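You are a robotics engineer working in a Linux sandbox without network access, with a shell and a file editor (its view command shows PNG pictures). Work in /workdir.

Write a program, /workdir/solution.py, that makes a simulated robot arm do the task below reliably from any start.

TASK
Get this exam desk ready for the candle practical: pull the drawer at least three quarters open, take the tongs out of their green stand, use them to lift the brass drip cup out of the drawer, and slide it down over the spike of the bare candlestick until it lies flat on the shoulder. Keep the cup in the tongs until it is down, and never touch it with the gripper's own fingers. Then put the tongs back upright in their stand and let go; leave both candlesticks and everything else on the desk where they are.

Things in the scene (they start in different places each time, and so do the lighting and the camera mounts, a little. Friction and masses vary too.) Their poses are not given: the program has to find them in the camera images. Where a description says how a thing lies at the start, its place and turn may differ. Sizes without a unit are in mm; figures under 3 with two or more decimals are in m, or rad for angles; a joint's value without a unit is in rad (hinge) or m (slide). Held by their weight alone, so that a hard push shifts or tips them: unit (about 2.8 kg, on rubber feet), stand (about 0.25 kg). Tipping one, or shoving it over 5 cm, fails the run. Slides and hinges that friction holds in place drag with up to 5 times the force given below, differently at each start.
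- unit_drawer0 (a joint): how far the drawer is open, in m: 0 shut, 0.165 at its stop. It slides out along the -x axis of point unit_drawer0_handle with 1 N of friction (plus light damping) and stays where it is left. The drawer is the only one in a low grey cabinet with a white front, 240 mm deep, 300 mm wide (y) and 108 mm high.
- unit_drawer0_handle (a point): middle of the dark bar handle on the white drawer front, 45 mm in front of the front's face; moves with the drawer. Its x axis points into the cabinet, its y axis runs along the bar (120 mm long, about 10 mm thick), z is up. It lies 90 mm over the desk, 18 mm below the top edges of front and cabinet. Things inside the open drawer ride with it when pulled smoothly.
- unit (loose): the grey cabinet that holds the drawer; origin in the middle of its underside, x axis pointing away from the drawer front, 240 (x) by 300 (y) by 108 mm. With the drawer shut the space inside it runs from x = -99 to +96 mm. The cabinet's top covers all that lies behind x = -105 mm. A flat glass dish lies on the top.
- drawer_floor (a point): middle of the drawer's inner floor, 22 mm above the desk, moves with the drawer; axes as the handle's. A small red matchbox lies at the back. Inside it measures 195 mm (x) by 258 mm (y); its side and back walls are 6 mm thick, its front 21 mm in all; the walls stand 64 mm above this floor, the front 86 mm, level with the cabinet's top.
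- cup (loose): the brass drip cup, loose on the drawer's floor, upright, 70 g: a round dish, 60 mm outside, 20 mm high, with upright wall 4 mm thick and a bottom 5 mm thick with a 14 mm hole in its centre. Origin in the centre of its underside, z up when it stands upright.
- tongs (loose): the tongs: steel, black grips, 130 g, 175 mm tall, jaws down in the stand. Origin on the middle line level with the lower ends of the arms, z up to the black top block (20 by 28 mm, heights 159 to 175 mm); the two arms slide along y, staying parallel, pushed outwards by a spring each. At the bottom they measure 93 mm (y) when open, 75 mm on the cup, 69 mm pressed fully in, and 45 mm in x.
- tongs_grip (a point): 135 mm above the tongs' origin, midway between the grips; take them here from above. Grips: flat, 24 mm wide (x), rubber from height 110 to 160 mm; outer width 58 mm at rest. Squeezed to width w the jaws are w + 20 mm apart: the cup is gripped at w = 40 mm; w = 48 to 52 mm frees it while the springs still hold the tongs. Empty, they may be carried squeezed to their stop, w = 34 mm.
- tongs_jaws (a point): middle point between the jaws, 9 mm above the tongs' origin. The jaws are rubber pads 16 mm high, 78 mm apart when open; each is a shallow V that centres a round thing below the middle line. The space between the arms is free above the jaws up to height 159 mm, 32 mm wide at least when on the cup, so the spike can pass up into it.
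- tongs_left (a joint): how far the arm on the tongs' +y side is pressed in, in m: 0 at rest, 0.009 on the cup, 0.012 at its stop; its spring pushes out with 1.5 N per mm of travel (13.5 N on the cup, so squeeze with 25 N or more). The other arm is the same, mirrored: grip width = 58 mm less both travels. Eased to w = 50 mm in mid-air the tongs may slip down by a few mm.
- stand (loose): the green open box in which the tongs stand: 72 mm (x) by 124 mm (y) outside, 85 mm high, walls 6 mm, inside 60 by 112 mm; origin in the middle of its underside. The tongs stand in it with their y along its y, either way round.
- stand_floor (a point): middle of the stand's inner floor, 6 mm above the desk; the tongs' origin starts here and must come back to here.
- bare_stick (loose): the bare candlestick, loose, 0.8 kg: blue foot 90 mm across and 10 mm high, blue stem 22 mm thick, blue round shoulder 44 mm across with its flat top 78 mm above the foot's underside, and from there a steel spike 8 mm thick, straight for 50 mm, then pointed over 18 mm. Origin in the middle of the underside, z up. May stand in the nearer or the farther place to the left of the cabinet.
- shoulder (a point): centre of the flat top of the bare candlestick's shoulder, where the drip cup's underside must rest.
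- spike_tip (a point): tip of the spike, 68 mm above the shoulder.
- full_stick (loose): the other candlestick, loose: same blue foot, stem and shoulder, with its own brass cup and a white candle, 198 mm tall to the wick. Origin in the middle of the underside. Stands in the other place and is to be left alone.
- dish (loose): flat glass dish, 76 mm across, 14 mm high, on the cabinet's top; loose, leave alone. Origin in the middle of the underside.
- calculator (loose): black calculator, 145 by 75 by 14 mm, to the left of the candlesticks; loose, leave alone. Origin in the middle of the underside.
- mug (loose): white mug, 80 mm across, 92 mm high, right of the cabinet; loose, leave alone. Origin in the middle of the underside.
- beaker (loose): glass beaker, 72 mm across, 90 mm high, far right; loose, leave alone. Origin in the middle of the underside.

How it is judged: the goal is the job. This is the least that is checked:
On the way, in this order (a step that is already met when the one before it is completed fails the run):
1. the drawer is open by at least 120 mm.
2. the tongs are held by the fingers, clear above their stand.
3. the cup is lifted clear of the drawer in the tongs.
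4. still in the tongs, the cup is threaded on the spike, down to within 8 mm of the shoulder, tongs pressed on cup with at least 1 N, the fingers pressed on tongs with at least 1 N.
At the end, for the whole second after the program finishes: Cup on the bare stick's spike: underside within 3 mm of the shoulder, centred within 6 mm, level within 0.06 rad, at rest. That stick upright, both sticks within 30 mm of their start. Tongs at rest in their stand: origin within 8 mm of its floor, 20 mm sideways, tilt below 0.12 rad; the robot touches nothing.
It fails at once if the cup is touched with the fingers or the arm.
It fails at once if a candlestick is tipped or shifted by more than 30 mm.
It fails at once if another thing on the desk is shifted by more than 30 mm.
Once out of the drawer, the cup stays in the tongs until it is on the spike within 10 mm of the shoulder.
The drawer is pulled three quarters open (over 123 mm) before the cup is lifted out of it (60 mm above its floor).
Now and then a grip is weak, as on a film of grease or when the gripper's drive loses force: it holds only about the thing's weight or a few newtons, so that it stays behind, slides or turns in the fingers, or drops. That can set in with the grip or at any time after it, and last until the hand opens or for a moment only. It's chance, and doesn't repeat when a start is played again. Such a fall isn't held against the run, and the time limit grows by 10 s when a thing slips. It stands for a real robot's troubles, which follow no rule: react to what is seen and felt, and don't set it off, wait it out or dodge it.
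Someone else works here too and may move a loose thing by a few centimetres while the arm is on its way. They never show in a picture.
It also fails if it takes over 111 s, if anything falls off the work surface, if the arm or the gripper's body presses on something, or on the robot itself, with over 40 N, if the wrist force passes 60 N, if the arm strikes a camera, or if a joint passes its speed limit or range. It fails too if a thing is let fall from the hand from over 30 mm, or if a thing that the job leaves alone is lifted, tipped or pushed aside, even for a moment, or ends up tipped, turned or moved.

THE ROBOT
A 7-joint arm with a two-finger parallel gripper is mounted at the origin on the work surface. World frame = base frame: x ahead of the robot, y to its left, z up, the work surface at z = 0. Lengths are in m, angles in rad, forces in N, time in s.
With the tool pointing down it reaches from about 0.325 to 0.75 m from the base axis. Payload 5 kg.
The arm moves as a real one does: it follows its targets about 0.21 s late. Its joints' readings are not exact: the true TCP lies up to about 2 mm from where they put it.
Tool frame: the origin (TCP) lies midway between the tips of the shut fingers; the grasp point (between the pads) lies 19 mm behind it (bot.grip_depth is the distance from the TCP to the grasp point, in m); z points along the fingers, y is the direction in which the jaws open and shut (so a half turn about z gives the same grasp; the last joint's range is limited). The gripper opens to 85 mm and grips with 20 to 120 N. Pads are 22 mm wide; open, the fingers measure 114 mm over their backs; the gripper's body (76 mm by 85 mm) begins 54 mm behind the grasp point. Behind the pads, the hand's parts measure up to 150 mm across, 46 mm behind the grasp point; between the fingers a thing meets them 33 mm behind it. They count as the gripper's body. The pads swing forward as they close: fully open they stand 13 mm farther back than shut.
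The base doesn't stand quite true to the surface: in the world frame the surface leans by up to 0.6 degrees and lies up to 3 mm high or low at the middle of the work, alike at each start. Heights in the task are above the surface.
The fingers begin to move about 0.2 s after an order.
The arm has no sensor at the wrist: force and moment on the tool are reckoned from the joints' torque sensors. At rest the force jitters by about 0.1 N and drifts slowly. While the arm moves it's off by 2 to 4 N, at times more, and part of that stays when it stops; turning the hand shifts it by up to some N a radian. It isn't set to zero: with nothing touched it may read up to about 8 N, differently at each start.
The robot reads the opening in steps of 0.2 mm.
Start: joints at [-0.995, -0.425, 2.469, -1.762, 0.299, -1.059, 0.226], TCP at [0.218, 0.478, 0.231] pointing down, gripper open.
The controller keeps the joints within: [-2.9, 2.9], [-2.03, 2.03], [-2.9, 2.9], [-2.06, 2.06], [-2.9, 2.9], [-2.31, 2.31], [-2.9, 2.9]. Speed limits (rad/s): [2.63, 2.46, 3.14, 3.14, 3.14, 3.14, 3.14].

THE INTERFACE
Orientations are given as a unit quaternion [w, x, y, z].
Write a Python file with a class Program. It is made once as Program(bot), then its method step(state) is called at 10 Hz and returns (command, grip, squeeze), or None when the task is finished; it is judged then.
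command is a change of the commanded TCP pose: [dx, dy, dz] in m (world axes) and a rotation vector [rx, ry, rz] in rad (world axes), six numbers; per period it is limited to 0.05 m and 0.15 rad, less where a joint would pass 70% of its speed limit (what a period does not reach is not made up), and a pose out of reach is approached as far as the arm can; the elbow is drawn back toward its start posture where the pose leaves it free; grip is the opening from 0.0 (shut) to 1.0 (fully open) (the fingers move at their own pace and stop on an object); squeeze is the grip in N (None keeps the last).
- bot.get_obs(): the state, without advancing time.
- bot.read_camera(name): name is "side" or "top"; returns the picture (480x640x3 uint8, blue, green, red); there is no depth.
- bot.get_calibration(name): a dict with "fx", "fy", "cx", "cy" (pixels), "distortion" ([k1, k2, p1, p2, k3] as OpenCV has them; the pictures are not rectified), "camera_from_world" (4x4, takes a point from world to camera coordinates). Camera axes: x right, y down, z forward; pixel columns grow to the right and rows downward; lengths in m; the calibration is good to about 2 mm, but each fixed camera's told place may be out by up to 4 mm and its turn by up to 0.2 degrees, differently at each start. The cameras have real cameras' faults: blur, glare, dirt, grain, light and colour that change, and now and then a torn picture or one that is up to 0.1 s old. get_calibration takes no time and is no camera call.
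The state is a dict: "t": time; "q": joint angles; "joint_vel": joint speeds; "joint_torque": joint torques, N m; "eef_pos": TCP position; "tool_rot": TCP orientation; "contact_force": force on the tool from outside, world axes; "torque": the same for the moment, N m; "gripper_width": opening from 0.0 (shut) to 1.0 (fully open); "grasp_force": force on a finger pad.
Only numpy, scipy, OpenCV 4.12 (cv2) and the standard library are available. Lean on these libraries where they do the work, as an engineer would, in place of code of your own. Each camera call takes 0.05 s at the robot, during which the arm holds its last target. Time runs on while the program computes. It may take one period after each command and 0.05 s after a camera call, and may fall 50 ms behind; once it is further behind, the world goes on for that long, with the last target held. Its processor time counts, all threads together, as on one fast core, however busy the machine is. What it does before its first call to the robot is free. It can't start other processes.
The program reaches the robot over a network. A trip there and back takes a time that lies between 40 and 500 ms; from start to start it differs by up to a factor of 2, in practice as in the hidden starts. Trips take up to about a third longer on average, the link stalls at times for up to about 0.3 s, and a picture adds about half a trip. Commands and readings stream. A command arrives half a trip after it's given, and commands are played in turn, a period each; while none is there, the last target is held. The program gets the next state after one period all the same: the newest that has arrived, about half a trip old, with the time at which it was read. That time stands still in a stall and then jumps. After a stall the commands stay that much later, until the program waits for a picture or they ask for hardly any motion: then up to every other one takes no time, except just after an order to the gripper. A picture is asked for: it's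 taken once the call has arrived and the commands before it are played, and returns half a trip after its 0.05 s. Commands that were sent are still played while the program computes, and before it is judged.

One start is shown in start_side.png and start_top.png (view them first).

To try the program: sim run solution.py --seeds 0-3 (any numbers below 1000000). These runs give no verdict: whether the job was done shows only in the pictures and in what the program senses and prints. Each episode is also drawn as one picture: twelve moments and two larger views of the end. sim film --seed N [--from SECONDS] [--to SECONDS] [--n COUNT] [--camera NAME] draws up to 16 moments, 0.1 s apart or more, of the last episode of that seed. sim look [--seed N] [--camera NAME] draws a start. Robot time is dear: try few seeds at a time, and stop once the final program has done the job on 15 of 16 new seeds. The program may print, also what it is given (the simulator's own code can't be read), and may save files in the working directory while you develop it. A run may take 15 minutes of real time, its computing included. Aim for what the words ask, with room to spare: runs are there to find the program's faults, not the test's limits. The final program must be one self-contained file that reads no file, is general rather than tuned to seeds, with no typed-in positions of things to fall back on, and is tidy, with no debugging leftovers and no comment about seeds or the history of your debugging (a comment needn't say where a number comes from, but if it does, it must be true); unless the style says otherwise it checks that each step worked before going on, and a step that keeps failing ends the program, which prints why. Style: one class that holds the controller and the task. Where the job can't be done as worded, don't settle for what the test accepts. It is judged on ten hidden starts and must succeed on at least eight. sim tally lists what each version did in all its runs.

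View /workdir/start_side.png

View /workdir/start_top.png

```bash
cd /workdir; ls -la; sim --help; sim run --help; sim look --help; sim film --help; nproc; python3 -V; python3 -c "import scipy, numpy; print(scipy.__version__, numpy.__version__)"; pip list 2>/dev/null
```

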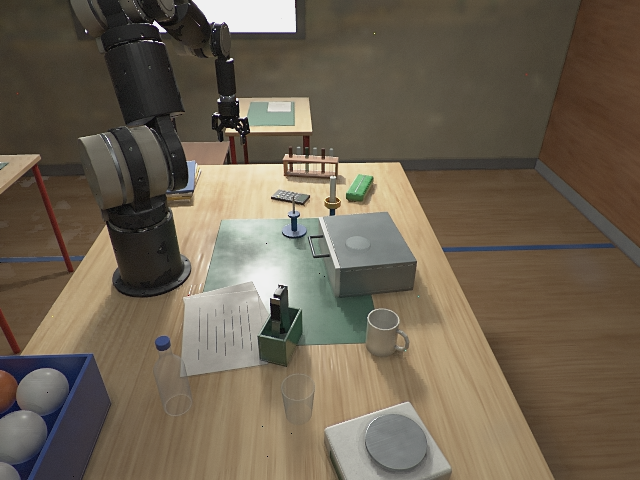

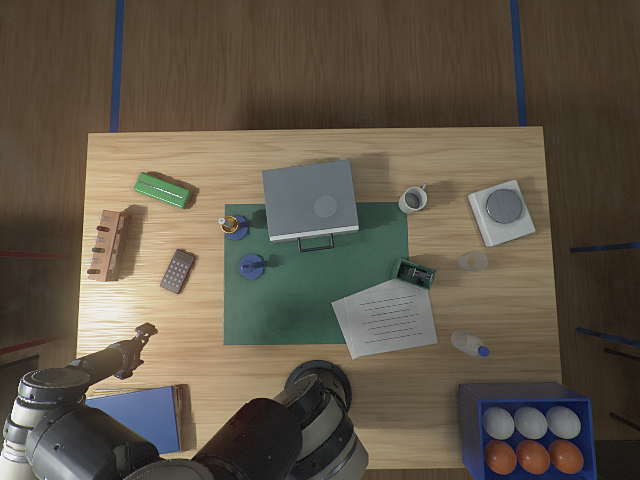

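```text
total 848
drwxr-xr-x  3 agent agent   4096 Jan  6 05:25 .
drwxr-xr-x 23 root  root    4096 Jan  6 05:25 ..
drwxr-xr-x  2 agent agent   4096 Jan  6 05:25 pics
-rw-r--r--  1 agent agent 415340 Jan  1  1970 start_side.png
-rw-r--r--  1 agent agent 434738 Jan  1  1970 start_top.png
usage: sim [-h] {run,look,film,tally} ...

positional arguments:
  {run,look,film,tally}

options:
  -h, --help            show this help message and exit
usage: sim run [-h] [--seeds SEEDS] [--film] program

positional arguments:
  program

options:
  -h, --help     show this help message and exit
  --seeds SEEDS
  --film
usage: sim look [-h] [--seed SEED] [--camera CAMERA]

options:
  -h, --help       show this help message and exit
  --seed SEED
  --camera CAMERA
usage: sim film [-h] [--seed SEED] [--from START] [--to STOP] [--n N]
                [--camera CAMERA]

options:
  -h, --help       show this help message and exit
  --seed SEED
  --from START
  --to STOP
  --n N
  --camera CAMERA
4
Python 3.13.15
1.16.1 2.3.5
```

```bash
cd /workdir; for s in 0 1 2; do sim look --seed $s; done; ls -la pics; sim tally
```

```text
picture: /workdir/pics/look_1.png
picture: /workdir/pics/look_2.png
picture: /workdir/pics/look_3.png
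total 1256
drwxr-xr-x 2 agent agent   4096 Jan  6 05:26 .
drwxr-xr-x 3 agent agent   4096 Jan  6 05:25 ..
-rw-r--r-- 1 agent agent 423283 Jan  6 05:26 look_1.png
-rw-r--r-- 1 agent agent 429564 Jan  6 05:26 look_2.png
-rw-r--r-- 1 agent agent 419373 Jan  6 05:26 look_3.png
no runs yet
```

View /workdir/pics/look_1.png

```bash
cd /workdir; mkdir -p d; cat > grab.py <<'E'
import numpy as np, cv2, pickle, time, os
class Program:
    def __init__(s, bot):
        s.bot=bot
        o=bot.get_obs()
        d={'obs':o,'cal':{n:bot.get_calibration(n) for n in('top','side')}}
        d['img']={n:[bot.read_camera(n) for i in range(3)] for n in('top','side')}
        k=len([f for f in os.listdir('d') if f.startswith('g')])
        print(k,o,d['cal'],bot.get_obs()['t'],bot.grip_depth,[a for a in dir(bot) if a[0]!='_'])
        pickle.dump(d,open('d/g%d_%d.pkl'%(k,int(abs(d['cal']['top']['camera_from_world'][0][3])*1e6)),'wb'))
    def step(s,st): return None
E
time sim run grab.py --seeds 0-1; ls d
```

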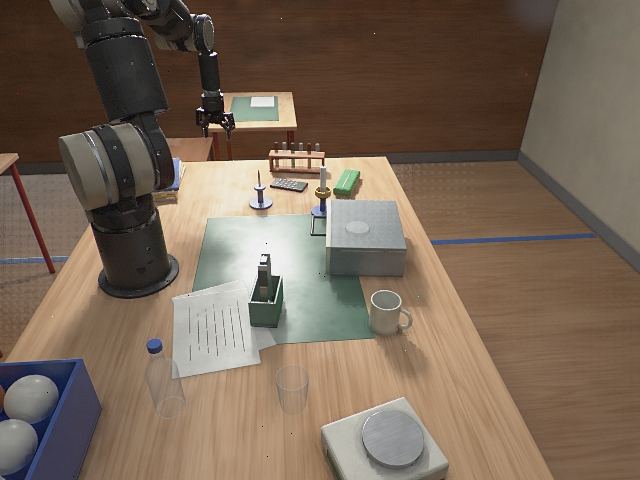

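```text
seed 0: ran (3.48 s)
  peaks (forces smoothed over 0.04 s; joint_speed as a share of its limit): {'wrist_N': 0.04, 'joint_speed': 0.0}
  printed:
    1 {'t': 0.0, 'q': array([-0.99540992, -0.42488761,  2.46956217, -1.7627044 ,  0.29894746,
           -1.05872197,  0.22582025]), 'joint_vel': array([-7.11211572e-04, -2.74744663e-04, -8.56155680e-04,  3.31906459e-04,
            3.42548446e-04,  4.04670767e-04, -5.46844139e-05]), 'joint_torque': array([  1.2501145 ,  61.37709047, -13.77339844,  23.54112762,
            -0.98979452,  -1.32238987,  -0.18655146]), 'eef_pos': array([0.21775001, 0.47743166, 0.23116028]), 'tool_rot': array([ 1.75540172e-04,  8.41106328e-01,  5.40869742e-01, -1.89767609e-04]), 'contact_force': array([ 2.49903667,  3.52570757, -5.82407105]), 'torque': array([ 0.41871723, -0.64014182, -0.20878271]), 'grasp_force': 0.0, 'gripper_width': 1.0} {'top': {'fx': 366.35, 'fy': 366.46, 'cx': 321.98, 'cy': 233.03, 'distortion': array([-0.0326 ,  0.03686, -0.00016, -0.00024, -0.01284]), 'camera_from_world': array([[-0.00595163, -0.99994163,  0.00901796, -0.02863588],
           [-0.99357752,  0.00489423, -0.11304756,  0.56838507],
           [ 0.11299682, -0.00963286, -0.99354865,  1.24733762],
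           [ 0.        ,  0.        ,  0.        ,  1.        ]])}, 'side': {'fx': 462.02, 'fy': 462.15999999999997, 'cx': 323.15333333333336, 'cy': 241.62666666666667, 'distortion': array([ 5.900e-03, -4.444e-02, -1.500e-04, -7.000e-05,  3.001e-02]), 'camera_from_world': array([[ 0.99513416, -0.09728062,  0.01563571, -0.56420652],
           [-0.04119959, -0.55499055, -0.83083578,  0.09980705],
           [ 0.08950189,  0.82614888, -0.55629797,  1.42175062],
           [ 0.        ,  0.        ,  0.        ,  1.        ]])}} 2.0833 0.0187 ['PlanningError', 'get_calibration', 'get_obs', 'grip_depth', 'read_camera']
seed 1: ran (3.08 s)
  peaks (forces smoothed over 0.04 s; joint_speed as a share of its limit): {'wrist_N': 0.04, 'joint_speed': 0.0}
  printed:
    0 {'t': 0.0, 'q': array([-0.99539695, -0.42487573,  2.46954409, -1.76271731,  0.29895112,
           -1.05868768,  0.22579463]), 'joint_vel': array([-6.08935397e-04, -1.49997973e-05,  4.78235669e-04,  9.36967296e-04,
            4.30343004e-04, -1.26222430e-04,  1.45693256e-04]), 'joint_torque': array([  1.87846432,  60.09914756, -13.41757322,  25.93196797,
            -1.63376281,   1.06031593,  -0.22501508]), 'eef_pos': array([0.21775261, 0.47743977, 0.23116235]), 'tool_rot': array([ 1.61261519e-04,  8.41101732e-01,  5.40876898e-01, -1.78873584e-04]), 'contact_force': array([ 0.17211129, -4.27195781, -1.52638972]), 'torque': array([-0.20310202,  0.07471504, -0.24377084]), 'grasp_force': 0.0, 'gripper_width': 1.0} {'top': {'fx': 366.35, 'fy': 366.46, 'cx': 321.98, 'cy': 233.03, 'distortion': array([-0.0326 ,  0.03686, -0.00016, -0.00024, -0.01284]), 'camera_from_world': array([[-0.02014657, -0.99978457,  0.00499292, -0.00781397],
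           [-0.99236765,  0.01938894, -0.12178064,  0.56703618],
           [ 0.1216576 , -0.00740827, -0.99254448,  1.26664248],
           [ 0.        ,  0.        ,  0.        ,  1.        ]])}, 'side': {'fx': 462.02, 'fy': 462.15999999999997, 'cx': 323.15333333333336, 'cy': 241.62666666666667, 'distortion': array([ 5.900e-03, -4.444e-02, -1.500e-04, -7.000e-05,  3.001e-02]), 'camera_from_world': array([[ 0.99302286, -0.1168402 , -0.01593602, -0.55587593],
           [-0.07910757, -0.55983551, -0.82481889,  0.12517924],
           [ 0.08745045,  0.82032468, -0.5651724 ,  1.41964055],
           [ 0.        ,  0.        ,  0.        ,  1.        ]])}} 1.7 0.0187 ['PlanningError', 'get_calibration', 'get_obs', 'grip_depth', 'read_camera']
2 run
g0_7813.pkl
g1_28635.pkl

real	0m7.325s
user	0m0.026s
sys	0m0.015s
```

```bash
cd /workdir; cat > v.py <<'E'
import pickle,glob,cv2,numpy as np
rows=[]
for f in sorted(glob.glob('d/g*'))[:2]:
    d=pickle.load(open(f,'rb'))
    a=d['img']['top'][0][140:320,200:460]; b=d['img']['side'][0][160:380,230:430]
    a=cv2.resize(a,None,fx=4,fy=4,interpolation=cv2.INTER_CUBIC); b=cv2.resize(b,(655,720),interpolation=cv2.INTER_CUBIC)
    rows.append(np.hstack([a,b]))
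cv2.imwrite('v.png',np.vstack(rows))
E
python3 v.py
```

View /workdir/v.png

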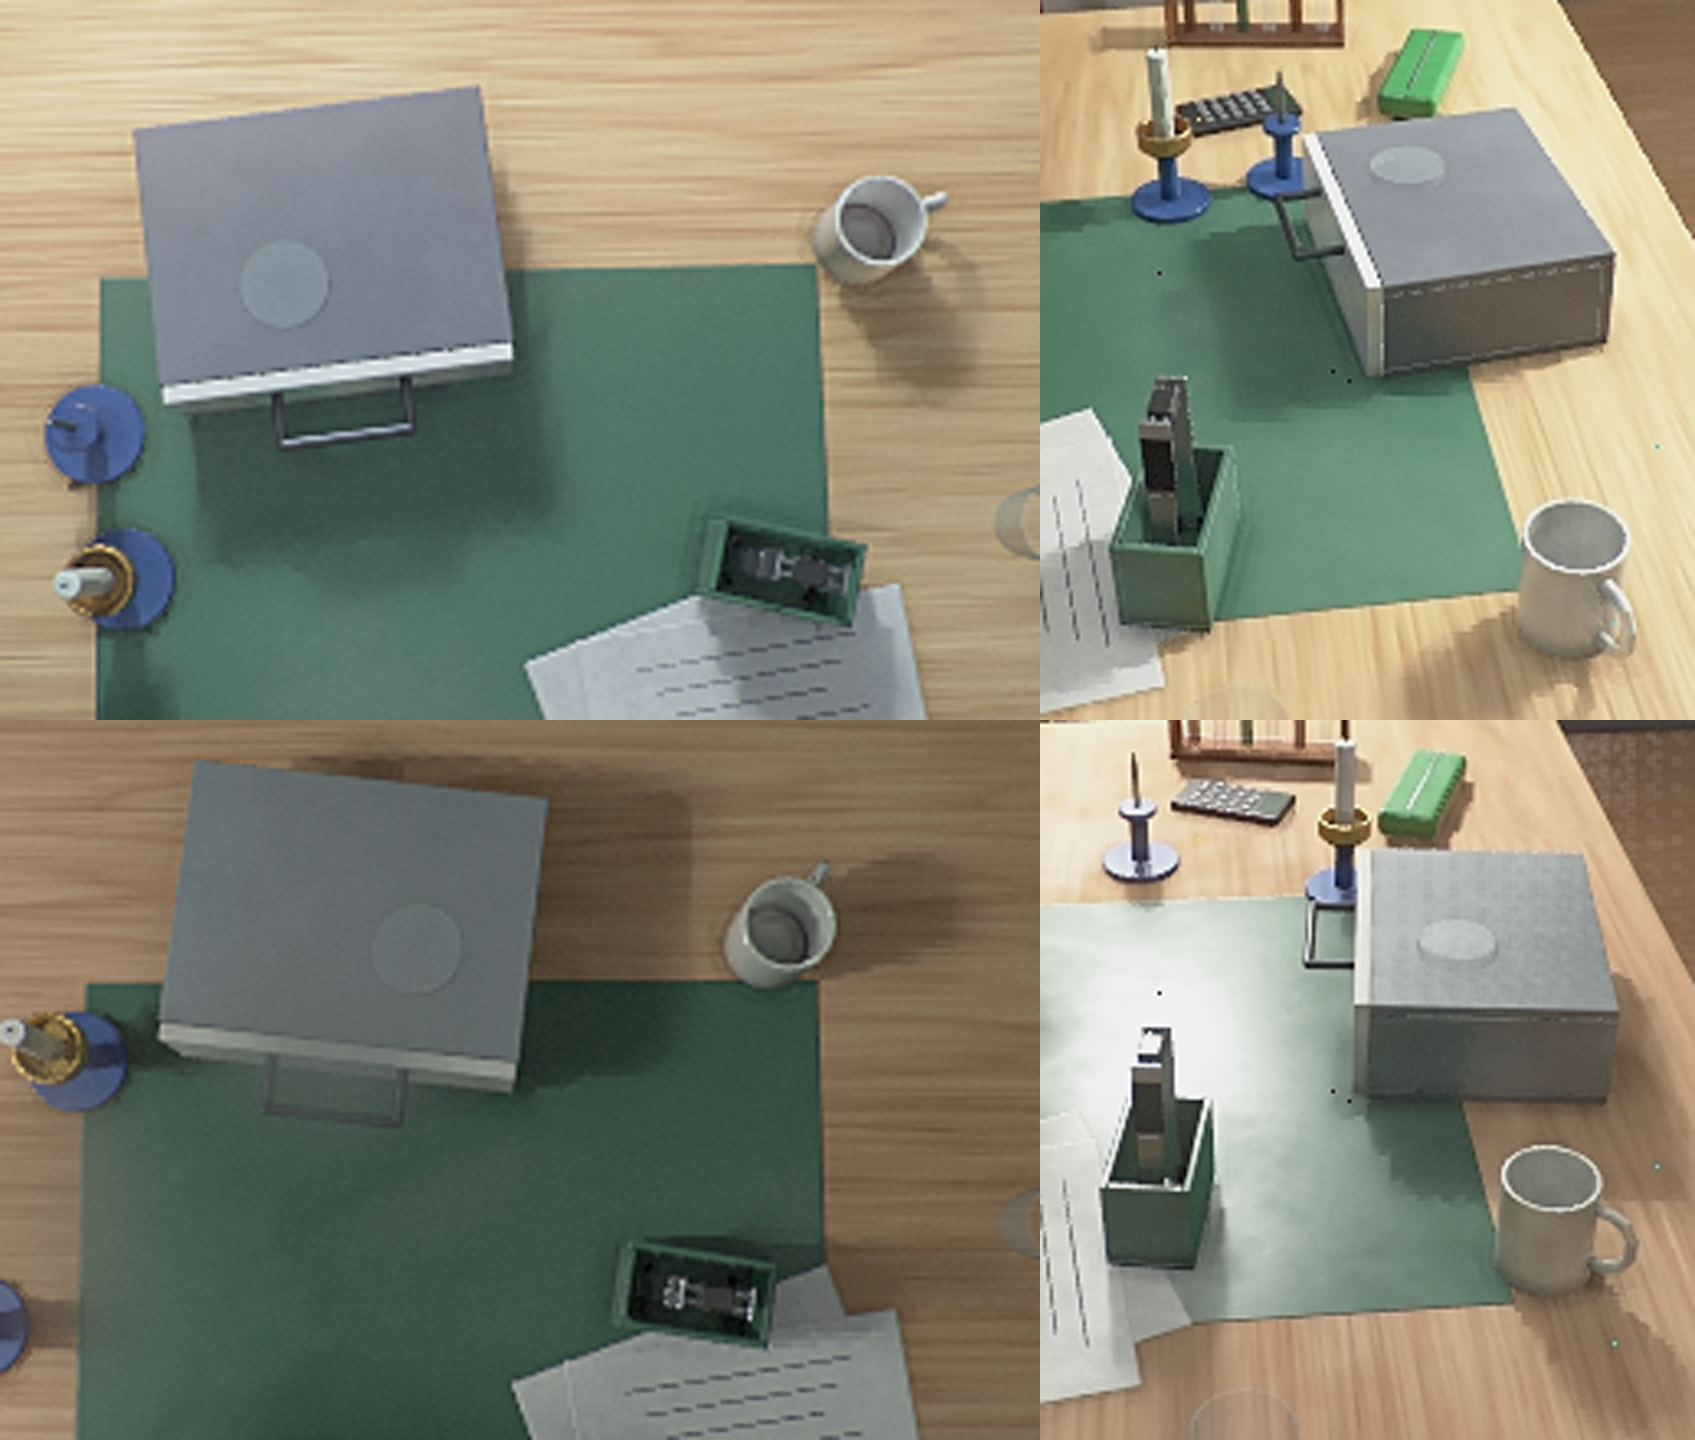

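```bash
cd /workdir; cat > grab.py <<'E'
import numpy as np, cv2, pickle, time, os
class Program:
    def __init__(s, bot):
        o=bot.get_obs()
        d={'obs':o,'cal':{n:bot.get_calibration(n) for n in('top','side')}}
        d['img']={n:[bot.read_camera(n) for i in range(1)] for n in('top','side')}
        f='d/g_%d.pkl'%(int(abs(d['cal']['top']['camera_from_world'][0][3])*1e6))
        print(f,bot.get_obs()['t'])
        pickle.dump(d,open(f,'wb'))
    def step(s,st): return None
E
sim run grab.py --seeds 2-15 | grep -E "d/g" | tr '\n' ' '
cat > survey.py <<'E'
import numpy as np, cv2, pickle, time, os
from scipy.spatial.transform import Rotation as R
def down(yaw): return R.from_euler('z',yaw)*R.from_euler('x',np.pi)
class Program:
    def __init__(s, bot):
        s.bot=bot; s.st=bot.get_obs(); s.p=s.st['eef_pos'].copy(); s.r=R.from_quat(s.st['tool_rot'],scalar_first=True)
        s.d={'cal':{n:bot.get_calibration(n) for n in('top','side')},'shots':[],'log':[]}
        s.g=1.; s.gen=s.run()
    def step(s,st):
        s.st=st; s.d['log'].append((st,s.p.copy(),s.g))
        c=next(s.gen,None)
        if c is None: pickle.dump(s.d,open('d/survey.pkl','wb')); return None
        return c,s.g,40
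    def move(s,p,r,T):
        p0,r0=s.p.copy(),s.r; rv=(r*r0.inv()).as_rotvec(); n=int(T*10); a0=0
        for i in range(1,n+1):
            a=.5-.5*np.cos(np.pi*i/n); s.p=p0+a*(p-p0); yield np.r_[(a-a0)*(p-p0),(a-a0)*rv]; a0=a
        s.r=r
    def shot(s):
        for i in range(7): yield np.zeros(6)
        t=time.process_time()
        s.d['shots'].append(({n:s.bot.read_camera(n) for n in('top','side')},s.bot.get_obs()))
        o=s.bot.get_obs(); print(o['t'],(o['eef_pos']-s.p).round(4),o['q'].round(2),o['contact_force'].round(1))
    def run(s):
        yield from s.shot()
        A=np.array
        yield from s.move(A([.25,.42,.3]),down(1.2),1)
        yield from s.move(A([.40,.0,.2]),down(1.57),2.5); s.g=0; yield from s.shot()
        yield from s.move(A([.29,.0,.2]),down(1.57),1.5); s.g=.5; yield from s.shot()
        yield from s.move(A([.33,-.15,.26]),down(.7),1.5)
        yield from s.move(A([.35,-.33,.24]),down(0),1.5); s.g=1; yield from s.shot()
        yield from s.move(A([.40,0,.3]),down(0),2); s.g=.5; yield from s.shot()
        yield from s.move(A([.38,.28,.3]),down(0),2);  yield from s.shot()
        yield from s.move(A([.52,.28,.3]),down(0),1.5);  yield from s.shot()
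E
sim run survey.py --seeds 1
cat > v.py <<'E'
import pickle,glob,cv2,numpy as np
d=pickle.load(open('d/survey.pkl','rb'))
s=d['shots'][1:]
ims=[np.hstack([i['top'][60:480,80:560],i['side'][0:420,100:460]]) for i,o in s]
cv2.imwrite('v.png',np.vstack([np.hstack(ims[i:i+2]) for i in (0,2,4)]))
ims=[pickle.load(open(f,'rb'))['img'] for f in sorted(glob.glob('d/g*'))]
ims=[np.hstack([i['top'][0][130:340,180:470],i['side'][0][160:370,230:430]]) for i in ims]
cv2.imwrite('v2.png',np.vstack([np.hstack(ims[i:i+4]) for i in (0,4,8,12)]))
E
python3 v.py
```

View /workdir/v.png

View /workdir/v2.png

```text
    d/g_41273.pkl 0.5833     d/g_16548.pkl 0.4917     d/g_19407.pkl 0.4583     d/g_21402.pkl 0.475     d/g_40677.pkl 0.5667     d/g_22720.pkl 0.425     d/g_52934.pkl 0.3917     d/g_10580.pkl 0.5167     d/g_49652.pkl 0.6     d/g_5456.pkl 0.475     d/g_33482.pkl 0.55     d/g_14482.pkl 0.45     d/g_41783.pkl 0.5667     d/g_15031.pkl 0.45 seed 1: ran (23.87 s)
  peaks (forces smoothed over 0.04 s; joint_speed as a share of its limit): {'wrist_N': 0.82, 'joint_speed': 0.64}
  printed:
    1.2167 [0. 0. 0.] [-1.   -0.42  2.47 -1.76  0.3  -1.06  0.23] [ 0.1 -4.3 -1.5]
    6.0083 [0.0286 0.0286 0.0252] [-2.13 -0.1   2.85 -2.06  0.04 -1.03 -0.86] [ 1.5 -1.9 -0.5]
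    8.8083 [0.0894 0.0346 0.0582] [-2.08  0.04  2.9  -2.06  0.05 -1.2  -0.77] [ 2.7 -2.4 -1. ]
    13.1 [0.0893 0.0349 0.0582] [-2.81 -0.46  2.4  -1.51  0.4  -1.35 -0.46] [-4.5 -4.2 -0.6]
    16.4 [0.0893 0.0349 0.0583] [-1.9  -0.13  2.32 -1.64  0.19 -1.39  0.4 ] [-4.9 -5.2 -2.6]
    19.7 [0.089  0.0352 0.0582] [-1.66 -0.38  2.46 -1.4   0.32 -1.39  0.8 ] [-3.2 -5.9 -2.1]
    22.4917 [0.0892 0.0349 0.0582] [-2.14 -0.8   2.63 -0.7   0.45 -1.66  0.69] [-4.1 -4.2 -1.4]
seed 1 drawn, picture: /workdir/pics/film_17_1.png
1 run
```

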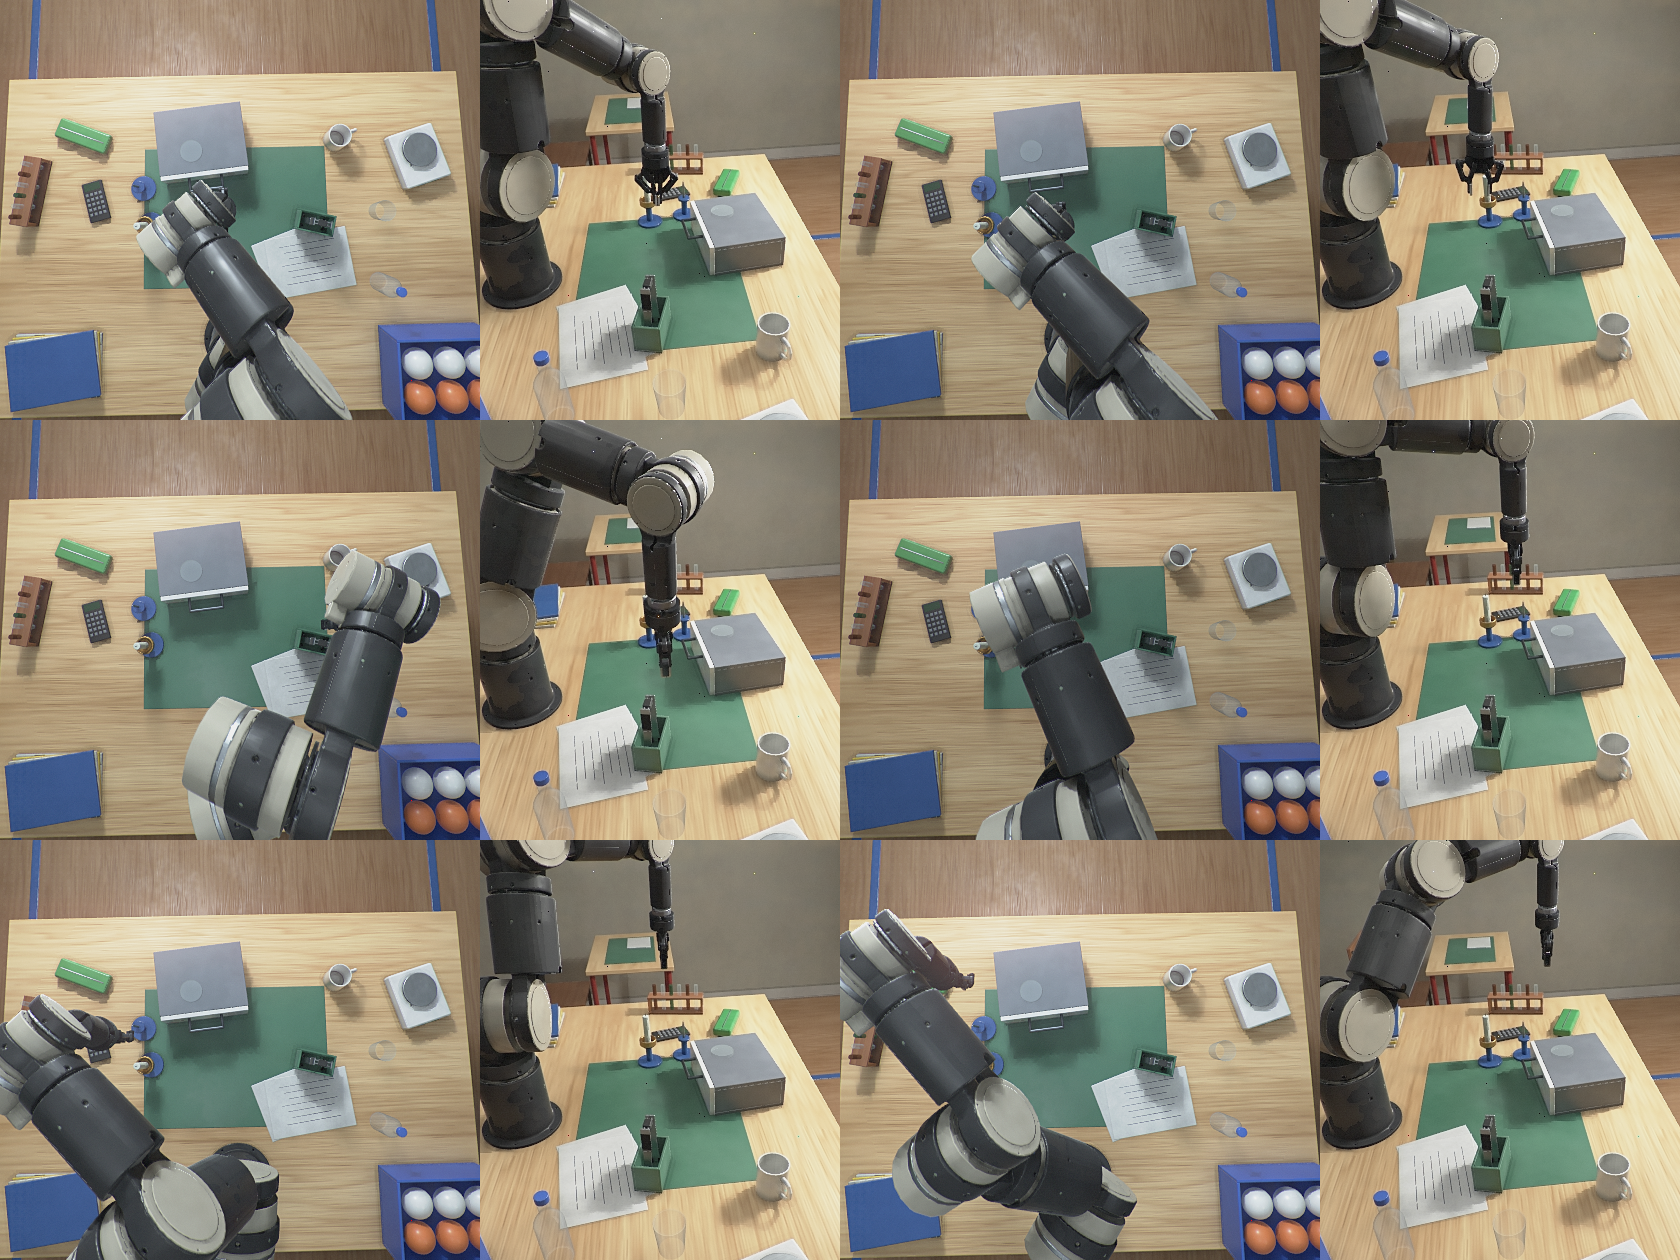

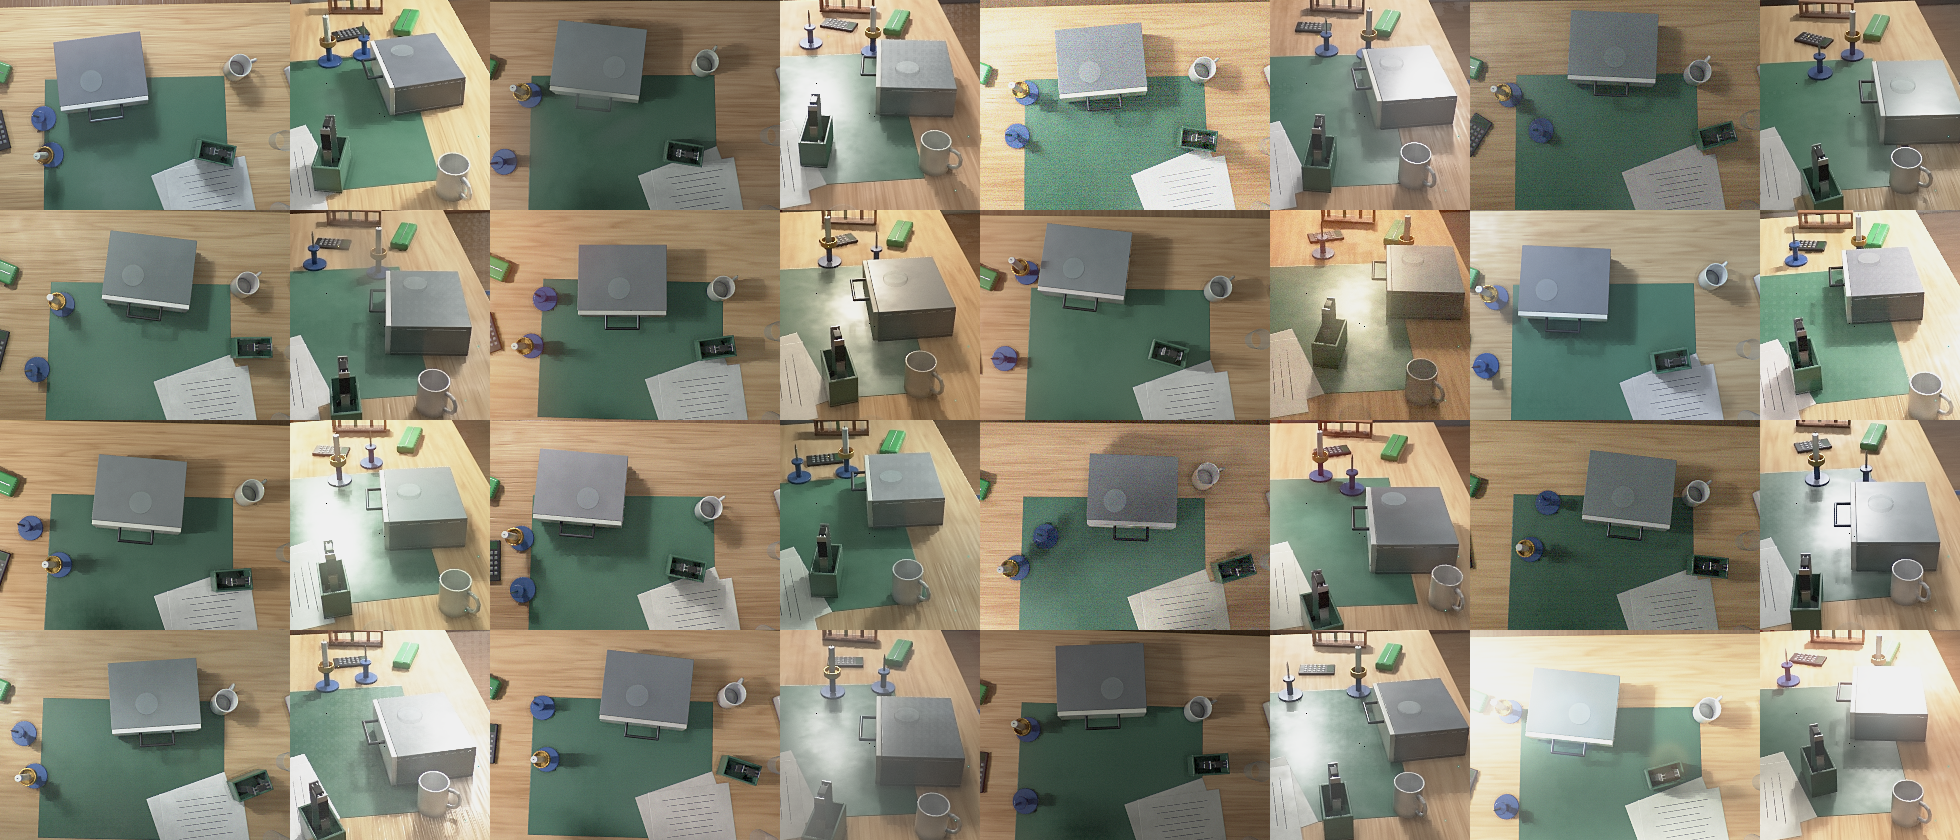

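```bash
cd /workdir; cat > fk.py <<'E'
import pickle,numpy as np
from scipy.spatial.transform import Rotation as R
from scipy.optimize import least_squares
np.set_printoptions(precision=4,suppress=True,linewidth=170)
d=pickle.load(open('d/survey.pkl','rb'))
L=d['log']
for st,p,g in L[:75:2]: print(round(st['t'],2),st['eef_pos'],p,st['q'].round(2),st['gripper_width'],g)
Q=np.array([s['q'] for s,_,_ in L]);P=np.array([s['eef_pos'] for s,_,_ in L]);RR=R.from_quat([s['tool_rot'] for s,_,_ in L],scalar_first=True)
import itertools
best=[]
for ax in (0,1):
 for sg in itertools.product((1,-1),repeat=7):
  A=[np.eye(3)[2 if i%2==0 else ax]*sg[i] for i in range(7)]
  r=R.identity(len(Q)); 
  for i in range(7): r=r*R.from_rotvec(Q[:,i:i+1]*A[i])
  e=r.inv()*RR; best.append(((e*e[0].inv()).magnitude().max(),ax,sg,e[0].as_rotvec()))
best.sort(key=lambda x:x[0]); print(best[:4])
E
python3 fk.py
```

```text
0.0 [0.2178 0.4774 0.2312] [0.2178 0.4774 0.2312] [-1.   -0.42  2.47 -1.76  0.3  -1.06  0.23] 1.0 1.0
0.12 [0.2178 0.4774 0.2312] [0.2178 0.4774 0.2312] [-1.   -0.42  2.47 -1.76  0.3  -1.06  0.23] 1.0 1.0
0.32 [0.2178 0.4774 0.2312] [0.2178 0.4774 0.2312] [-1.   -0.42  2.47 -1.76  0.3  -1.06  0.23] 1.0 1.0
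0.52 [0.2178 0.4774 0.2312] [0.2178 0.4774 0.2312] [-1.   -0.42  2.47 -1.76  0.3  -1.06  0.23] 1.0 1.0
1.32 [0.2178 0.4774 0.2312] [0.2185 0.476  0.2328] [-1.   -0.42  2.47 -1.76  0.3  -1.06  0.23] 1.0 1.0
1.52 [0.2179 0.4774 0.2313] [0.2244 0.4656 0.2454] [-1.   -0.42  2.47 -1.76  0.3  -1.06  0.23] 1.0 1.0
1.72 [0.2208 0.473  0.2353] [0.2339 0.4487 0.2656] [-0.99 -0.41  2.46 -1.77  0.29 -1.07  0.22] 1.0 1.0
1.92 [0.2271 0.4616 0.2504] [0.2434 0.4318 0.2858] [-0.97 -0.36  2.44 -1.78  0.26 -1.1   0.22] 1.0 1.0
2.12 [0.2359 0.4457 0.2714] [0.2492 0.4214 0.2983] [-0.94 -0.28  2.4  -1.79  0.21 -1.14  0.22] 1.0 1.0
2.32 [0.2439 0.431  0.2899] [0.2506 0.4183 0.2996] [-0.91 -0.21  2.37 -1.8   0.16 -1.19  0.22] 1.0 1.0
2.52 [0.2481 0.4231 0.2992] [0.2553 0.4053 0.2965] [-0.89 -0.16  2.36 -1.81  0.13 -1.21  0.23] 1.0 1.0
2.72 [0.2524 0.4147 0.2975] [0.2643 0.3799 0.2905] [-0.88 -0.15  2.36 -1.83  0.11 -1.22  0.24] 1.0 1.0
2.92 [0.2588 0.3977 0.2941] [0.2772 0.3439 0.2819] [-0.86 -0.08  2.36 -1.88  0.05 -1.21  0.26] 1.0 1.0
3.12 [0.2661 0.3723 0.2882] [0.2931 0.2994 0.2713] [-0.86  0.04  2.4  -1.96 -0.03 -1.21  0.3 ] 1.0 1.0
3.32 [0.275  0.3398 0.2811] [0.3109 0.2494 0.2594] [-0.97  0.13  2.53 -2.04 -0.07 -1.21  0.3 ] 1.0 1.0
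3.52 [0.2952 0.3018 0.2758] [0.3297 0.1968 0.2469] [-1.27  0.1   2.79 -2.06 -0.04 -1.17  0.21] 1.0 1.0
3.72 [0.3255 0.2523 0.2666] [0.3482 0.1451 0.2345] [-1.49  0.07  2.88 -2.06 -0.01 -1.15  0.05] 1.0 1.0
3.92 [0.3511 0.2105 0.2626] [0.3652 0.0975 0.2232] [-1.63  0.05  2.9  -2.06  0.   -1.14 -0.14] 1.0 1.0
4.12 [0.3761 0.1634 0.2552] [0.3797 0.0569 0.2136] [-1.78  0.02  2.9  -2.06  0.01 -1.13 -0.33] 1.0 1.0
4.32 [0.3961 0.1182 0.2463] [0.3907 0.026  0.2062] [-1.91 -0.01  2.9  -2.06  0.02 -1.1  -0.5 ] 1.0 1.0
4.52 [0.4103 0.0795 0.2375] [0.3976 0.0066 0.2016] [-2.02 -0.04  2.9  -2.06  0.02 -1.07 -0.65] 1.0 1.0
4.72 [0.4197 0.0498 0.2302] [0.4 0.  0.2] [-2.09 -0.07  2.88 -2.06  0.03 -1.05 -0.76] 1.0 1.0
4.92 [0.4255 0.0334 0.2262] [0.4 0.  0.2] [-2.12 -0.09  2.86 -2.06  0.03 -1.04 -0.83] 1.0 0
5.12 [0.4279 0.0295 0.2253] [0.4 0.  0.2] [-2.13 -0.1   2.85 -2.06  0.04 -1.03 -0.86] 0.9601873536299765 0
5.32 [0.4285 0.0295 0.2255] [0.4 0.  0.2] [-2.13 -0.1   2.85 -2.06  0.04 -1.03 -0.86] 0.6346604215456675 0
6.11 [0.4286 0.0286 0.2252] [0.3988 0.     0.2   ] [-2.13 -0.1   2.85 -2.06  0.04 -1.03 -0.86] 0.0 0
6.31 [0.4286 0.0285 0.2252] [0.3895 0.     0.2   ] [-2.13 -0.1   2.85 -2.06  0.04 -1.03 -0.86] 0.0 0
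6.51 [0.426  0.0298 0.2251] [0.3725 0.     0.2   ] [-2.15 -0.09  2.88 -2.06  0.04 -1.03 -0.85] 0.0 0
6.71 [0.4206 0.0279 0.2285] [0.3507 0.     0.2   ] [-2.16 -0.08  2.9  -2.06  0.04 -1.05 -0.84] 0.0 0
6.91 [0.4131 0.0297 0.2337] [0.328 0.    0.2  ] [-2.14 -0.06  2.9  -2.06  0.04 -1.07 -0.83] 0.0 0
7.11 [0.4037 0.0313 0.2403] [0.3082 0.     0.2   ] [-2.13 -0.03  2.9  -2.06  0.04 -1.11 -0.81] 0.0 0
7.31 [0.3944 0.0327 0.2473] [0.2948 0.     0.2   ] [-2.11 -0.    2.9  -2.06  0.05 -1.14 -0.8 ] 0.0 0
7.51 [0.3865 0.0338 0.2532] [0.29 0.   0.2 ] [-2.1   0.02  2.9  -2.06  0.05 -1.17 -0.78] 0.0 0
7.71 [0.3815 0.0345 0.2569] [0.29 0.   0.2 ] [-2.09  0.03  2.9  -2.06  0.05 -1.19 -0.77] 0.0 0.5
7.91 [0.3797 0.0345 0.2579] [0.29 0.   0.2 ] [-2.08  0.04  2.9  -2.06  0.05 -1.2  -0.77] 0.042154566744730684 0.5
8.11 [0.3794 0.0343 0.258 ] [0.29 0.   0.2 ] [-2.08  0.04  2.9  -2.06  0.05 -1.2  -0.77] 0.38875878220140514 0.5
8.91 [0.3794 0.0346 0.2582] [ 0.2904 -0.0016  0.2007] [-2.08  0.04  2.9  -2.06  0.05 -1.2  -0.77] 0.4988290398126463 0.5
9.11 [0.3793 0.0345 0.2582] [ 0.2938 -0.0143  0.2057] [-2.08  0.04  2.9  -2.06  0.05 -1.2  -0.77] 0.4988290398126463 0.5
[(np.float64(1.2015335384544779e-15), 1, (1, 1, 1, -1, 1, -1, 1), array([ 0.    ,  0.    , -3.1414])), (np.float64(0.15006573689411043), 0, (1, -1, 1, 1, 1, 1, 1), array([ 0.0004, -0.0006,  0.0002])), (np.float64(0.15006573689411098), 0, (1, 1, 1, -1, 1, -1, 1), array([-0.0006, -0.0004,  0.0002])), (np.float64(0.21227484384829198), 1, (1, -1, 1, 1, 1, 1, 1), array([-0.0015,  0.0002, -3.1414]))]
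```

```bash
cd /workdir; cat > fk.py <<'E'
import pickle,numpy as np
from scipy.spatial.transform import Rotation as R
np.set_printoptions(precision=4,suppress=True,linewidth=170)
d=pickle.load(open('d/survey.pkl','rb'))
L=d['log']
Q=np.array([s['q'] for s,_,_ in L]);P=np.array([s['eef_pos'] for s,_,_ in L])
sg=(1,1,1,-1,1,-1,1)
A=[np.eye(3)[2 if i%2==0 else 1]*sg[i] for i in range(7)]
r=R.identity(len(Q)); M=[np.tile(np.array([[0],[0],[1.]]),(len(Q),1,1))]
for i in range(7):
    r=r*R.from_rotvec(Q[:,i:i+1]*A[i]); M.append(r.as_matrix()[:,:,[0,1,2] if i%2 else [0]] if i<7 else 0)
M=np.concatenate(M,2).reshape(-1,sum(m.shape[2] for m in M))
x=np.linalg.lstsq(M,P.ravel(),rcond=1e-8)[0]; print(x,np.abs(M@x-P.ravel()).max())
for st,p,g in L[75::4]: print(round(st['t'],2),st['eef_pos'],p,st['q'].round(2),st['contact_force'].round(1))
E
python3 fk.py
```

```text
[ 0.3626 -0.      0.      0.1105  0.4212  0.      0.     -0.0957  0.3402 -0.      0.     -0.0692  0.3729  0.    ] 1.942890293094024e-15
9.21 [0.379  0.0339 0.2584] [ 0.2966 -0.0248  0.2099] [-2.08  0.04  2.9  -2.06  0.05 -1.2  -0.76] [ 2.4 -2.6 -0.8]
9.61 [0.3876 0.0045 0.2708] [ 0.3121 -0.0828  0.2331] [-2.14  0.05  2.85 -2.03  0.06 -1.24 -0.69] [ 1.4 -2.1 -1.1]
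10.01 [ 0.4033 -0.0536  0.2943] [ 0.3262 -0.1357  0.2543] [-2.23  0.03  2.74 -1.94  0.07 -1.3  -0.56] [ 0.8 -3.9 -2.1]
10.41 [ 0.416  -0.1027  0.3129] [ 0.3302 -0.152   0.2598] [-2.31 -0.01  2.63 -1.84  0.09 -1.35 -0.47] [-0.4 -5.  -1.5]
10.81 [ 0.4197 -0.1191  0.318 ] [ 0.335 -0.195  0.255] [-2.33 -0.03  2.59 -1.81  0.1  -1.36 -0.44] [-0.4 -4.2 -1.9]
11.21 [ 0.4252 -0.1673  0.3124] [ 0.3431 -0.2678  0.2469] [-2.43 -0.14  2.49 -1.76  0.17 -1.34 -0.47] [-2.2 -5.3 -1.8]
11.61 [ 0.433  -0.24    0.3035] [ 0.3491 -0.3222  0.2409] [-2.64 -0.33  2.41 -1.63  0.3  -1.33 -0.49] [-3.3 -4.2 -2.4]
12.01 [ 0.4367 -0.2907  0.2969] [ 0.35 -0.33  0.24] [-2.79 -0.45  2.4  -1.53  0.39 -1.35 -0.47] [-3.6 -5.1 -2.1]
12.41 [ 0.4401 -0.2937  0.2991] [ 0.35 -0.33  0.24] [-2.81 -0.46  2.4  -1.51  0.4  -1.35 -0.46] [-4.3 -4.8 -1.4]
13.4 [ 0.4392 -0.2951  0.2983] [ 0.3527 -0.312   0.2433] [-2.81 -0.46  2.4  -1.51  0.4  -1.35 -0.46] [-4.6 -4.3 -0.5]
13.8 [ 0.4425 -0.2706  0.3026] [ 0.3637 -0.2399  0.2564] [-2.73 -0.42  2.37 -1.55  0.39 -1.34 -0.4 ] [-3.1 -4.9 -3.1]
14.2 [ 0.4548 -0.1949  0.3172] [ 0.3789 -0.1392  0.2747] [-2.47 -0.3   2.31 -1.64  0.33 -1.34 -0.21] [-3.3 -4.1 -1.9]
14.6 [ 0.4712 -0.0931  0.3358] [ 0.3927 -0.0483  0.2912] [-2.12 -0.16  2.25 -1.7   0.23 -1.35  0.08] [-3.3 -3.7 -2.5]
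15.0 [ 0.4829 -0.0061  0.3509] [ 0.3997 -0.002   0.2996] [-1.93 -0.11  2.26 -1.68  0.19 -1.38  0.31] [-3.7 -5.6 -2.1]
15.4 [0.4889 0.0312 0.3572] [0.4 0.  0.3] [-1.89 -0.13  2.3  -1.65  0.19 -1.39  0.39] [-3.9 -4.4 -2.6]
15.8 [0.489  0.035  0.3583] [0.4 0.  0.3] [-1.89 -0.13  2.31 -1.64  0.19 -1.39  0.4 ] [-4.4 -4.9 -2.9]
16.8 [0.4893 0.0357 0.3583] [0.3981 0.0267 0.3   ] [-1.9  -0.13  2.33 -1.64  0.19 -1.39  0.41] [-5.2 -5.6 -2.4]
17.2 [0.487  0.069  0.3586] [0.3931 0.0967 0.3   ] [-1.85 -0.11  2.35 -1.65  0.18 -1.38  0.49] [-4.3 -3.6 -2. ]
17.6 [0.4817 0.1407 0.3589] [0.3869 0.1833 0.3   ] [-1.76 -0.14  2.4  -1.62  0.19 -1.37  0.62] [-3.4 -4.1 -1.5]
18.0 [0.4763 0.2261 0.3581] [0.3819 0.2533 0.3   ] [-1.69 -0.24  2.43 -1.54  0.24 -1.37  0.72] [-4.5 -4.6 -1.8]
18.4 [0.4714 0.2911 0.358 ] [0.38 0.28 0.3 ] [-1.66 -0.34  2.45 -1.44  0.3  -1.38  0.78] [-4.3 -4.4 -1.6]
18.8 [0.4695 0.3135 0.3584] [0.38 0.28 0.3 ] [-1.66 -0.38  2.46 -1.4   0.32 -1.39  0.8 ] [-3.4 -5.1 -2.6]
19.8 [0.469  0.3152 0.3582] [0.3815 0.28   0.3   ] [-1.66 -0.38  2.46 -1.4   0.32 -1.39  0.8 ] [-3.3 -6.  -2.1]
20.2 [0.4732 0.3161 0.3596] [0.415 0.28  0.3  ] [-1.68 -0.39  2.47 -1.38  0.32 -1.4   0.79] [-4.5 -5.  -1.8]
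20.6 [0.5106 0.3151 0.3583] [0.4716 0.28   0.3   ] [-1.81 -0.5   2.5  -1.23  0.38 -1.45  0.73] [-4.6 -5.3 -1.2]
21.0 [0.5669 0.314  0.3568] [0.5139 0.28   0.3   ] [-2.   -0.67  2.56 -0.96  0.43 -1.55  0.68] [-3.6 -4.  -1.9]
21.4 [0.6055 0.3121 0.3536] [0.52 0.28 0.3 ] [-2.12 -0.79  2.6  -0.74  0.46 -1.64  0.68] [-4.3 -4.2 -1.5]
21.8 [0.6087 0.3155 0.3599] [0.52 0.28 0.3 ] [-2.14 -0.8   2.62 -0.7   0.46 -1.66  0.69] [-3.9 -4.1 -1.6]
```

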